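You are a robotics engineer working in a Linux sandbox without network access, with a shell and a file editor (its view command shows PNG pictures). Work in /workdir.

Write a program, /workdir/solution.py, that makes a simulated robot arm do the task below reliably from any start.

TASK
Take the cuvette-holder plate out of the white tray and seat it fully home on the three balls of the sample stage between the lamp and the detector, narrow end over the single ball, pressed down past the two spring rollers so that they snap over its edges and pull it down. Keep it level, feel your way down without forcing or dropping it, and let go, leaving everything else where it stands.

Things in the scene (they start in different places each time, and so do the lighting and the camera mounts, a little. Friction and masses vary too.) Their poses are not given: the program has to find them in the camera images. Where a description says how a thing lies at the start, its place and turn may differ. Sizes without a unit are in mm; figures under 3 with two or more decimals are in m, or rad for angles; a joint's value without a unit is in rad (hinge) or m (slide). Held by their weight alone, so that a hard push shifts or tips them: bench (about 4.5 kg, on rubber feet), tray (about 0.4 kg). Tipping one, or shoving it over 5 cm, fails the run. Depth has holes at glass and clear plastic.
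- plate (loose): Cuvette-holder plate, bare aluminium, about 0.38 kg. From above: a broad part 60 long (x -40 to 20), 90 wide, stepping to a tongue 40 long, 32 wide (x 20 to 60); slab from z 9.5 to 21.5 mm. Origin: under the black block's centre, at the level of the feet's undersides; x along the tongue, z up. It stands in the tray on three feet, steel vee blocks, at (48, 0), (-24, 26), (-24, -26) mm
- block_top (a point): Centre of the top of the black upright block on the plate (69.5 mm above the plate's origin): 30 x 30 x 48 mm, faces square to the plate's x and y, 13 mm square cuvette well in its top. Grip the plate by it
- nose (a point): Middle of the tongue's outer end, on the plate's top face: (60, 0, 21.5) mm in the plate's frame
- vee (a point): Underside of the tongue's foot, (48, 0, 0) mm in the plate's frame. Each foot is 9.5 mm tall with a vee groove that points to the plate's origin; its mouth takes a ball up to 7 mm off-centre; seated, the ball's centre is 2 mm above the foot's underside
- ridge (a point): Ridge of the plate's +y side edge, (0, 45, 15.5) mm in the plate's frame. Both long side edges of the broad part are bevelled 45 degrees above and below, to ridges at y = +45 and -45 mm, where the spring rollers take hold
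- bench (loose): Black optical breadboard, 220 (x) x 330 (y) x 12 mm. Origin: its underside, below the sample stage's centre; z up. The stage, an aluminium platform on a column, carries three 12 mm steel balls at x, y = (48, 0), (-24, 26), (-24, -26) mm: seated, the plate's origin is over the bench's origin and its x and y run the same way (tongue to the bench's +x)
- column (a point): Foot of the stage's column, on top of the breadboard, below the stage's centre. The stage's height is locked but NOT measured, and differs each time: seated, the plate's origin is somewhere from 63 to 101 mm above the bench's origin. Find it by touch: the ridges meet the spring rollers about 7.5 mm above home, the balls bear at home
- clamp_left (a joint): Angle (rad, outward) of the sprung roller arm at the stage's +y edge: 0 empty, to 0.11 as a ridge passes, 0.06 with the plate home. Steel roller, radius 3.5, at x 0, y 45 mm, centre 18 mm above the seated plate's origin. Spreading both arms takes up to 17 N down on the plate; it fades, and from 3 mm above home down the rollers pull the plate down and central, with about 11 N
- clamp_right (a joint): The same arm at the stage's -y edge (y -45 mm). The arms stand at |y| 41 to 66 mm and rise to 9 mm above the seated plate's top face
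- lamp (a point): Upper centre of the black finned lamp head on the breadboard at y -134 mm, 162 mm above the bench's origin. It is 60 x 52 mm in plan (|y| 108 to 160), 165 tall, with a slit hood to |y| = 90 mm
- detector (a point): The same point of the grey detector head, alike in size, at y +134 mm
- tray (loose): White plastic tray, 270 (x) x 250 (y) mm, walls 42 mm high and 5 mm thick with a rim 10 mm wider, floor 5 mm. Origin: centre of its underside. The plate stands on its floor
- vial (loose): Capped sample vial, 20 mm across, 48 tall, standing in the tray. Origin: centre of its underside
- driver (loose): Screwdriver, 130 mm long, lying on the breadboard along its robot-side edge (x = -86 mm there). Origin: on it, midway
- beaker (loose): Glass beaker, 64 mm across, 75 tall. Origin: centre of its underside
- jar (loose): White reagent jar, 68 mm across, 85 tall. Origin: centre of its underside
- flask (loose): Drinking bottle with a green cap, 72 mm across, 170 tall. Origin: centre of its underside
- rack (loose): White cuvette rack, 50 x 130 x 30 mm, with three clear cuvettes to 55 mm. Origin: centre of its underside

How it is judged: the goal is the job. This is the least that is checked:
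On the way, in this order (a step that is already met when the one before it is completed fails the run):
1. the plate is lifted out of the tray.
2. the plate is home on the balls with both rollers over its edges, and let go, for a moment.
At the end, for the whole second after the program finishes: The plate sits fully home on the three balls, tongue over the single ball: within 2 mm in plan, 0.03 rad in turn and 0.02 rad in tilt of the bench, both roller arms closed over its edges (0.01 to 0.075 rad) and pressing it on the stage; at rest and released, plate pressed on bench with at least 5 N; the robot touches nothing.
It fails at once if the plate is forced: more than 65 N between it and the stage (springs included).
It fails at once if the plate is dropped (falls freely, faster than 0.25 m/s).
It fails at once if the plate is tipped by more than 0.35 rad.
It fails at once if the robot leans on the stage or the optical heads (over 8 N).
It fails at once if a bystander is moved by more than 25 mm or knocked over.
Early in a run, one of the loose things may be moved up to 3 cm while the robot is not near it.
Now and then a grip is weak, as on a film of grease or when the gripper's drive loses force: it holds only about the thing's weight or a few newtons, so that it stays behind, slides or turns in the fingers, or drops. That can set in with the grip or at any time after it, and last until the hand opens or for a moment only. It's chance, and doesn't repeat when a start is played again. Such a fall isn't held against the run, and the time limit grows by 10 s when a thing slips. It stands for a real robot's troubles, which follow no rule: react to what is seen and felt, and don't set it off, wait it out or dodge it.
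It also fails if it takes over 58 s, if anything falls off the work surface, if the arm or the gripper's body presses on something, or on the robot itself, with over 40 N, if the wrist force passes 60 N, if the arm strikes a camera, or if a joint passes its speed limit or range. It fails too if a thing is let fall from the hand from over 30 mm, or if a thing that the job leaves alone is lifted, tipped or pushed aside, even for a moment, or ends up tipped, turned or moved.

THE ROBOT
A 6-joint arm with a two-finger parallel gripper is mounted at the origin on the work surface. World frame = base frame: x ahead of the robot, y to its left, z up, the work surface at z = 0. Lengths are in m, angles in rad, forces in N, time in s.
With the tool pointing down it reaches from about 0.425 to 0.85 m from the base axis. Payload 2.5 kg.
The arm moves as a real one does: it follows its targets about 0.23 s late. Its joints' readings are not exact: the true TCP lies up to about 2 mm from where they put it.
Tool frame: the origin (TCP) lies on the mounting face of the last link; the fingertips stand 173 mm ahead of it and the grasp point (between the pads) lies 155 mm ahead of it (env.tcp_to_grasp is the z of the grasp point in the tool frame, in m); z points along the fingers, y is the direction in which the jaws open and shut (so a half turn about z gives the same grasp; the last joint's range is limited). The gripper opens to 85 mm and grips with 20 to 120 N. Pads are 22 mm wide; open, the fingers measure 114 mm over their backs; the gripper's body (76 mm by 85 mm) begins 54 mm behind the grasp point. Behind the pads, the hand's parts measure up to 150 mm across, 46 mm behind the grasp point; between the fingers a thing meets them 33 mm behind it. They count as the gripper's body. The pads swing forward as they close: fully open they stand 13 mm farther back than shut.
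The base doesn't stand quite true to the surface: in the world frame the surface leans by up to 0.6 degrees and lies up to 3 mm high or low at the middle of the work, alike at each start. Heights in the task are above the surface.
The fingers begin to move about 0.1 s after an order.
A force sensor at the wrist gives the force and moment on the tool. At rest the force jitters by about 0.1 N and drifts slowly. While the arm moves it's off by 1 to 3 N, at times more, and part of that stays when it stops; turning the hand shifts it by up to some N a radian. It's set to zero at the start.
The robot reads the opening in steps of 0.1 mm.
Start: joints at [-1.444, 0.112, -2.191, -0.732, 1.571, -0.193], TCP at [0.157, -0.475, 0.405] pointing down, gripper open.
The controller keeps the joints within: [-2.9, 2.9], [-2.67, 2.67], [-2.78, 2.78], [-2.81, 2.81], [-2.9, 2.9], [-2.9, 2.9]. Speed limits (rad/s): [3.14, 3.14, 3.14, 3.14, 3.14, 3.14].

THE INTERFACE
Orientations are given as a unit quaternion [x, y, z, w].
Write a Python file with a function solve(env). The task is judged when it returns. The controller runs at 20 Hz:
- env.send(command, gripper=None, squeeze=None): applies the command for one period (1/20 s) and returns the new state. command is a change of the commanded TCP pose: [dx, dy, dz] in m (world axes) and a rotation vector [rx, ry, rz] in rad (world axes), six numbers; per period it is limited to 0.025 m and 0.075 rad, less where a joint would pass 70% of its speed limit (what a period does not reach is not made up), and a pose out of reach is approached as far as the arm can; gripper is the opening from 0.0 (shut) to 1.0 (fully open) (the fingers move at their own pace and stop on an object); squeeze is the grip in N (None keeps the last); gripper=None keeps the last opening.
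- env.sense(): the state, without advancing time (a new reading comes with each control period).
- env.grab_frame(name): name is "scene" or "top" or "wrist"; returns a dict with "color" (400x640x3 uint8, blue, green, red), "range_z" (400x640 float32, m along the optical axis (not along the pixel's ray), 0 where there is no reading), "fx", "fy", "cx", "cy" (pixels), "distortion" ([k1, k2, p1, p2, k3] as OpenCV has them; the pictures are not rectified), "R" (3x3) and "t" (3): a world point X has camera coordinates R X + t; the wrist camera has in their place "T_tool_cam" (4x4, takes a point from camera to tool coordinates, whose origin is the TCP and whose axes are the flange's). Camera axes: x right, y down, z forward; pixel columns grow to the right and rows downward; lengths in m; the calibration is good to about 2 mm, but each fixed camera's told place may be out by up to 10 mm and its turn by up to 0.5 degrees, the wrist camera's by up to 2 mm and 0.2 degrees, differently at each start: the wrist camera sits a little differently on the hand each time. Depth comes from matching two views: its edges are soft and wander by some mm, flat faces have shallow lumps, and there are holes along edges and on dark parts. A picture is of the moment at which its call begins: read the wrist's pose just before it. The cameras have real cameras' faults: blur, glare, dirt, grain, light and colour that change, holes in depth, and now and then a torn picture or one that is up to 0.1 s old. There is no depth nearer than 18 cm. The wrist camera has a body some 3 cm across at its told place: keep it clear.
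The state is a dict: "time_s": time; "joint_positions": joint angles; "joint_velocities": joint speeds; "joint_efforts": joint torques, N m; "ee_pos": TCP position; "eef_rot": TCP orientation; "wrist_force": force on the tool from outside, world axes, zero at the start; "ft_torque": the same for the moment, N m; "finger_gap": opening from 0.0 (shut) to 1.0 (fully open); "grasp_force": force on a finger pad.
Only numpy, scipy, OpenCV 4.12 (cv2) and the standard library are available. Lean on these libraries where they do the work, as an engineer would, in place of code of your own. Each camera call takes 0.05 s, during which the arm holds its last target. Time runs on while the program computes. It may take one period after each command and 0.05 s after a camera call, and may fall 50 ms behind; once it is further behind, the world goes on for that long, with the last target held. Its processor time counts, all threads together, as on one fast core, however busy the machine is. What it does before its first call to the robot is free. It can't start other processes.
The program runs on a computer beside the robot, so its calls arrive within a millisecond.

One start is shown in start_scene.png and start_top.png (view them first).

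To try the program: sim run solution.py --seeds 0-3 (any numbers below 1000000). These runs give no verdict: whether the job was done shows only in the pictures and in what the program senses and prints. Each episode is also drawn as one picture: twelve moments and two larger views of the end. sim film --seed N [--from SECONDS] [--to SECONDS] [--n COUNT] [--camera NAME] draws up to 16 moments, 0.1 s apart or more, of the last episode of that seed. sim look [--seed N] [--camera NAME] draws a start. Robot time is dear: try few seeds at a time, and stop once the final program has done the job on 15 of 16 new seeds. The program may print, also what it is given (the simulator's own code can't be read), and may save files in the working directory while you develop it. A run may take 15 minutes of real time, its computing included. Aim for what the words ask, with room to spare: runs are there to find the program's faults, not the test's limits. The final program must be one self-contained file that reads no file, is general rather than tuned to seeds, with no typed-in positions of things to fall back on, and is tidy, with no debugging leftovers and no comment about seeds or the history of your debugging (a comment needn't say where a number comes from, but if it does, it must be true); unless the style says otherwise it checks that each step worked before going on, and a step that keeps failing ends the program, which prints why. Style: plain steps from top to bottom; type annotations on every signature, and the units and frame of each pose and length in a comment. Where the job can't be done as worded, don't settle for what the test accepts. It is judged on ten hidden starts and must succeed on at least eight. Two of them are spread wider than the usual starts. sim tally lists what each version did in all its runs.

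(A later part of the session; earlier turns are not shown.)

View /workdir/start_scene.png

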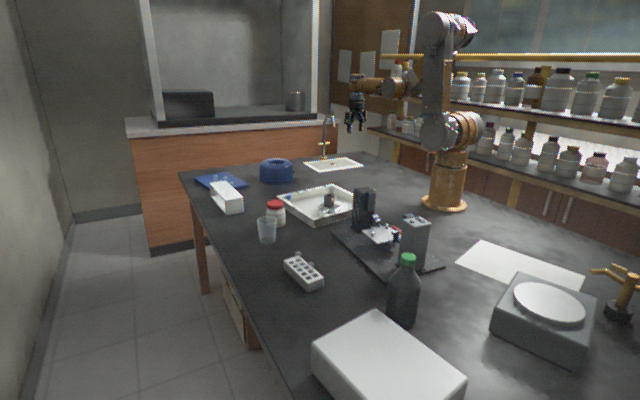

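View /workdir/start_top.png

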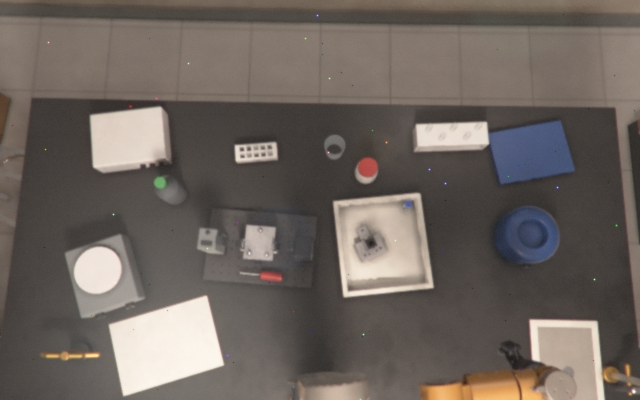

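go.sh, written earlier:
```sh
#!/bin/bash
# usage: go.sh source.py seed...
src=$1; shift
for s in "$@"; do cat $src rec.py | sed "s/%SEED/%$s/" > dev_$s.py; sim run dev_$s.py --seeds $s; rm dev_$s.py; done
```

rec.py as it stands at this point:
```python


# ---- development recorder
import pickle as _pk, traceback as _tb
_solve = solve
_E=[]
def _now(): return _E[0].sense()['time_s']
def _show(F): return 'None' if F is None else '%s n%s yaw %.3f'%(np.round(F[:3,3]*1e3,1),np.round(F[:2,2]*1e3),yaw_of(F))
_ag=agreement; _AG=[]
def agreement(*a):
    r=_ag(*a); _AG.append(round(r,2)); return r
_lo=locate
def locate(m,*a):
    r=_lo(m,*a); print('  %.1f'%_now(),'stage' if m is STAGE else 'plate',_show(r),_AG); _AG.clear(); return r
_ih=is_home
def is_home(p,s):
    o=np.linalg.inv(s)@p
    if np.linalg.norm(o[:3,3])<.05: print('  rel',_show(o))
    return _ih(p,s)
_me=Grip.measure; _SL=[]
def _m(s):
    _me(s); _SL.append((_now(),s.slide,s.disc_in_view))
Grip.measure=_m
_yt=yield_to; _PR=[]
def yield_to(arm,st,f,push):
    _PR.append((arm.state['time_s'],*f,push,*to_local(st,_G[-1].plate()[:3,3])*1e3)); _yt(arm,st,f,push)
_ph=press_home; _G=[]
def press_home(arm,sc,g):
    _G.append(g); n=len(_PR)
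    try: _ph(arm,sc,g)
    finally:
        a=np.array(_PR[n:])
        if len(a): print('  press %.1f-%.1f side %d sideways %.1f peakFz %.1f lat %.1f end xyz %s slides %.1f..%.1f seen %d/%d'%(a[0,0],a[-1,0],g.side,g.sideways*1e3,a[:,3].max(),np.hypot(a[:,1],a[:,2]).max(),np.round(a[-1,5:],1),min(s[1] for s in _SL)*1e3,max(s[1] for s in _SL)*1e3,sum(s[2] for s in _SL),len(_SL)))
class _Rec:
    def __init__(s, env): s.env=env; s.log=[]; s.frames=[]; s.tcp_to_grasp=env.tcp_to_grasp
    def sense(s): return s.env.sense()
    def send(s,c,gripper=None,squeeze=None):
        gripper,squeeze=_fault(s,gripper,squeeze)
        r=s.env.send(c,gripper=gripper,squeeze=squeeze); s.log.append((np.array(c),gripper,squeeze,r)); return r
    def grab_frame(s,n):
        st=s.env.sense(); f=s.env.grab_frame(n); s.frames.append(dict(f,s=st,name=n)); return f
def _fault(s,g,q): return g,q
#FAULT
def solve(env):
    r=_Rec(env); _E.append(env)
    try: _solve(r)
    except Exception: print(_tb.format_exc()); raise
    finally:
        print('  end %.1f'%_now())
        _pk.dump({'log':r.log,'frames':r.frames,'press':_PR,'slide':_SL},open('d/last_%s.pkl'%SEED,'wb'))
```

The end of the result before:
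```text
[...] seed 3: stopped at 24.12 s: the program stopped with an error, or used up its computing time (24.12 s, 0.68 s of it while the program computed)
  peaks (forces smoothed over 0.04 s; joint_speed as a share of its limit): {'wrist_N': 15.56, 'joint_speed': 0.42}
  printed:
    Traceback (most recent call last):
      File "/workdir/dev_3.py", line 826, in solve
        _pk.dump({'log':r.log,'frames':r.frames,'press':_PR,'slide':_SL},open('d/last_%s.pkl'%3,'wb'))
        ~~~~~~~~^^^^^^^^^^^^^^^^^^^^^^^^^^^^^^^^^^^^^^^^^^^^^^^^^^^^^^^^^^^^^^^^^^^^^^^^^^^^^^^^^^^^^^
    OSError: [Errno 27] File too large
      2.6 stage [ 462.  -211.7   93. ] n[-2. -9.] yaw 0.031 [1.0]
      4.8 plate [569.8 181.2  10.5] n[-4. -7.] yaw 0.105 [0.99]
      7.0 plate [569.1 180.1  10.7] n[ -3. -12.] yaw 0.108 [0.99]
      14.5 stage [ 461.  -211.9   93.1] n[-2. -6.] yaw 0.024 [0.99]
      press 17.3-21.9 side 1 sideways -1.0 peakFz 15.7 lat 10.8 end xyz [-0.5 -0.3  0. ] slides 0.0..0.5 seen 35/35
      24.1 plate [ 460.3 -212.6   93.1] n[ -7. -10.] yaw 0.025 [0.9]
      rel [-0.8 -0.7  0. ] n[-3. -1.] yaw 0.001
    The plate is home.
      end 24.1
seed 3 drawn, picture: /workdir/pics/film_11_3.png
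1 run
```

```bash
cd /workdir; rm d/last_[023].pkl; python3 - <<'E'
s=open('rec.py').read()
s=s.replace("s.frames.append(dict(f,s=st,name=n)); return f","s.frames.append(dict(f,s=st,name=n,hold=_H[0])); return f")
s=s.replace("def _m(s):\n    _me(s);","_H=[0]\ndef _m(s):\n    _H[0]=1; _me(s); _H[0]=0;")
s=s.replace("        _pk.dump(","""        for f in r.frames:
            f['color']=cv2.imencode('.jpg',f['color'],[1,92])[1]
            f['range_z']=None if f['hold'] else cv2.imencode('.png',(f['range_z']*1e4).clip(0,65535).astype('u2'))[1]
        _pk.dump(""")
open('rec.py','w').write(s)
E
cat > ld.py <<'E'
import pickle,cv2,numpy as np
np.set_printoptions(suppress=True,linewidth=200,precision=1)
def load(n):
    D=pickle.load(open('d/last_%s.pkl'%n,'rb'))
    for f in D['frames']:
        if f['color'].ndim<3:
            f['color']=cv2.imdecode(f['color'],1)
            if f['range_z'] is not None: f['range_z']=cv2.imdecode(f['range_z'],-1).astype('f4')/1e4
    return D
E
./go.sh solution.py 4 5 6; python3 -c "
from ld import *
for n in (4,5): print(np.array(load(n)['press'])[::2])"
```

```text
seed 4: ran (29.07 s, 0.72 s of it while the program computed)
  peaks (forces smoothed over 0.04 s; joint_speed as a share of its limit): {'wrist_N': 12.72, 'joint_speed': 0.44}
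  printed:
      3.8 stage [479.6 317.6  91.3] n[ -1. -14.] yaw -0.174 [1.0]
      6.3 plate [ 541.1 -250.1    3.9] n[ -1. -11.] yaw 2.408 [0.99]
      8.9 plate [ 541.3 -252.2    4.3] n[ -3. -11.] yaw 2.412 [0.98]
      17.9 stage [478.5 317.5  91.9] n[-0. -8.] yaw -0.168 [0.99]
      press 20.8-25.4 side 1 sideways -1.0 peakFz 14.4 lat 7.9 end xyz [-0.1 -0.8 -0. ] slides 0.0..0.5 seen 40/40
      27.7 plate [477.4 317.1  91.7] n[ -2. -11.] yaw -0.170 [0.91]
      rel [-1.  -0.6 -0.2] n[-2.  1.] yaw -0.002
    The plate is home.
      end 27.7
seed 4 drawn, picture: /workdir/pics/film_12_4.png
1 run
seed 5: ran (27.07 s, 0.92 s of it while the program computed)
  peaks (forces smoothed over 0.04 s; joint_speed as a share of its limit): {'wrist_N': 15.51, 'joint_speed': 0.41}
  printed:
      2.6 stage [ 487.8 -208.2   75.8] n[-4. -9.] yaw -0.093 [1.0]
      4.8 plate [494.4 195.1   9.3] n[-3. -6.] yaw -2.736 [0.99]
      7.1 plate [491.8 195.8   9.4] n[-5. -8.] yaw -2.734 [0.98]
      16.1 stage [ 487.  -209.1   75.6] n[-4. -8.] yaw -0.094 [0.99]
      press 18.9-23.4 side -1 sideways -0.5 peakFz 14.4 lat 11.0 end xyz [-0.6 -1.3 -0.4] slides 0.0..1.0 seen 39/39
      25.7 plate [ 487.  -209.9   75.7] n[-6. -9.] yaw -0.094 [0.91]
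      rel [ 0.  -0.8  0.2] n[-2. -1.] yaw 0.000
    The plate is home.
      end 25.7
seed 5 drawn, picture: /workdir/pics/film_13_5.png
1 run
seed 6: ran (27.83 s, 1.13 s of it while the program computed)
  peaks (forces smoothed over 0.04 s; joint_speed as a share of its limit): {'wrist_N': 12.01, 'joint_speed': 0.42}
  printed:
      3.7 stage [454.9 265.5  79.2] n[ -0. -15.] yaw -0.054 [1.0]
      6.1 plate [ 606.9 -118.6    8.6] n[-1. -7.] yaw -3.054 [0.99]
      8.3 plate [ 608.4 -119.2    9. ] n[ -8. -11.] yaw -3.064 [0.98]
      16.7 stage [455.1 265.8  79.6] n[ -1. -10.] yaw -0.061 [0.99]
      press 19.5-24.2 side 1 sideways -0.5 peakFz 13.5 lat 8.7 end xyz [-0.4 -1.2 -0.3] slides 0.0..0.5 seen 39/39
      26.5 plate [453.6 265.   79.5] n[-0. -9.] yaw -0.057 [0.91]
      rel [-1.4 -1.  -0. ] n[1. 3.] yaw 0.004
    The plate is home.
      end 26.5
seed 6 drawn, picture: /workdir/pics/film_14_6.png
1 run
[[20.8 -0.1 -0.  -0.  24.   0.1  0.1 17.2]
 [20.9 -0.1 -0.2  0.3 24.   0.1  0.1 17.1]
 [21.  -0.3 -0.1  0.1 24.   0.1  0.  16.8]
 [21.1 -0.6  0.   0.4 24.   0.1  0.  16.3]
 [21.2 -0.4 -0.3  0.4 24.   0.  -0.  15.3]
 [21.4 -0.3 -0.3  0.1 24.   0.   0.  14.9]
 [21.4 -0.2 -0.3  0.2 24.   0.1  0.  14.2]
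 [21.6 -0.5 -0.2  0.3 24.   0.  -0.  13.3]
 [21.7 -0.4 -0.1  0.4 24.   0.1 -0.  12.8]
 [21.9 -0.6  0.   0.3 24.   0.1 -0.  11.8]
 [21.9 -0.5 -0.2  0.4 24.   0.   0.  11.2]
 [22.1  0.   0.2  0.4 24.  -0.   0.1 10.7]
 [22.2 -0.1 -0.2  0.1 24.  -0.   0.   9.7]
 [22.3 -0.1  0.1  0.1 24.  -0.   0.1  9.2]
 [22.4 -1.  -3.   3.3 24.   0.5 -0.2  8.6]
 [22.6 -1.5 -5.5  5.8 24.   0.8 -0.4  8.3]
 [22.6 -1.8 -6.   7.  24.   1.  -0.3  8. ]
 [22.8 -2.2 -4.9  8.5 24.   1.  -0.   7.7]
 [22.9 -1.8 -4.4  9.  24.   1.   0.1  7.6]
 [23.  -1.6 -3.8  9.4 24.   1.   0.2  7.4]
 [23.1 -1.7 -3.4 10.8 24.   1.   0.3  7.3]
 [23.2 -1.8 -2.8 11.4 24.   1.   0.4  7.2]
 [23.4 -2.1 -2.2 12.  24.   1.   0.6  7. ]
 [23.5 -2.2 -1.5 12.7 24.   1.   0.7  6.9]
 [23.6 -1.8 -1.3 12.8 24.   1.   0.8  6.8]
 [23.8 -1.8 -0.8 12.7 24.   1.   1.   6.6]
 [23.9 -0.  -0.8 10.7 24.   1.   0.7  6.1]
 [23.9  2.3 -0.5  3.9 24.   0.5 -0.2  4.7]
 [24.1  3.6  2.9 -1.1 13.  -1.5 -1.1  1.7]
 [24.2  3.4  3.3 -1.  13.  -1.4 -1.1  1.5]
 [24.4  4.2  3.9 -0.2 13.  -1.1 -1.1  1. ]
 [24.4  3.7  3.7  1.  13.  -0.9 -1.1  0.8]
 [24.6  2.7  2.5  2.5 13.  -0.6 -1.   0.5]
 [24.7 -1.6  1.2  7.8 13.  -0.3 -0.9  0.2]
 [24.8 -4.5 -0.5 11.7 13.  -0.2 -0.8  0. ]
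 [24.9 -6.8 -2.  13.9 13.  -0.1 -0.7 -0. ]
 [25.1 -6.9 -2.1 13.8 13.  -0.1 -0.7 -0. ]
 [25.1 -7.5 -2.5 13.8  3.  -0.1 -0.7 -0. ]
 [25.2 -6.2 -1.6 12.7  3.  -0.1 -0.7 -0. ]
 [25.4 -3.7  0.2 11.9  3.  -0.1 -0.7 -0. ]
 [25.4 -0.6  2.5  8.6  3.  -0.1 -0.8 -0. ]]
[[ 18.9   0.1   0.   -0.   24.    0.1  -0.1  17.2]
 [ 19.1  -0.1  -0.   -0.1  24.    0.1  -0.1  17.1]
 [ 19.2  -0.4   0.1   0.   24.    0.1  -0.1  16.8]
 [ 19.3  -0.1  -0.1  -0.1  24.    0.1  -0.1  16.3]
 [ 19.4   0.1  -0.1   0.1  24.    0.   -0.   15.3]
 [ 19.5   0.4  -0.2   0.   24.    0.   -0.1  14.8]
 [ 19.6   0.4   0.1   0.2  24.    0.   -0.1  14.2]
 [ 19.8   0.3   0.1   0.4  24.   -0.   -0.1  13.2]
 [ 19.9   0.   -0.1  -0.   24.    0.   -0.1  12.7]
 [ 20.    0.1  -0.2  -0.1  24.    0.   -0.1  11.8]
 [ 20.1  -0.1  -0.   -0.2  24.    0.   -0.1  11.2]
 [ 20.2  -0.3   0.   -0.3  24.    0.   -0.1  10.6]
 [ 20.4  -0.1  -0.1   0.   24.   -0.   -0.1   9.7]
 [ 20.5   0.2  -0.3   0.2  24.    0.   -0.2   9.2]
 [ 20.6  -0.   -1.1   1.2  24.    0.2  -0.5   8.8]
 [ 20.7  -0.6  -3.2   3.   24.    0.3  -1.    8.2]
 [ 20.8  -1.   -4.    4.1  24.    0.4  -1.3   7.8]
 [ 21.   -3.4  -2.7  11.   24.    0.8  -1.5   7.5]
 [ 21.1  -3.7  -1.5  12.2  24.    1.2  -1.4   7.3]
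 [ 21.2  -4.   -0.6  13.6  24.    1.3  -1.2   7.1]
 [ 21.3  -3.3  -0.2  13.9  24.    1.3  -1.1   6.7]
 [ 21.4  -2.9  -0.3  13.4  24.    1.3  -1.    6.5]
 [ 21.6  -1.7  -0.3  12.   24.    1.3  -0.8   6.1]
 [ 21.7  -0.4  -0.2  10.7  24.    1.2  -0.6   5.7]
 [ 21.8   1.7  -0.4   7.6  24.    1.1  -0.2   5.2]
 [ 21.9   3.3  -1.7  -0.4  13.   -0.5   0.6   2.8]
 [ 22.    4.1  -3.8  -2.   13.   -1.2   0.1   1.9]
 [ 22.1   4.3  -3.7  -2.7  13.   -1.2  -0.1   2.1]
 [ 22.3   5.6  -4.3  -3.3  13.   -1.2  -0.4   1.4]
 [ 22.4   5.4  -4.8  -2.6  13.   -1.2  -0.7   1. ]
 [ 22.5   0.8  -3.4   2.4  13.   -1.   -1.   -0.1]
 [ 22.6  -3.2  -1.6   6.   13.   -0.7  -1.2  -0.3]
 [ 22.7  -7.4   1.1  10.8  13.   -0.5  -1.3  -0.4]
 [ 22.9  -9.7   3.   14.4  13.   -0.4  -1.4  -0.5]
 [ 23.  -10.5   3.4  14.2  13.   -0.4  -1.4  -0.5]
 [ 23.1  -8.6   3.   12.7   3.   -0.4  -1.4  -0.5]
 [ 23.2  -5.2   1.9  10.6   3.   -0.5  -1.4  -0.5]
 [ 23.3  -2.    0.5   8.9   3.   -0.5  -1.3  -0.5]
 [ 23.4   1.5  -1.1   5.8   3.   -0.6  -1.3  -0.4]]
```

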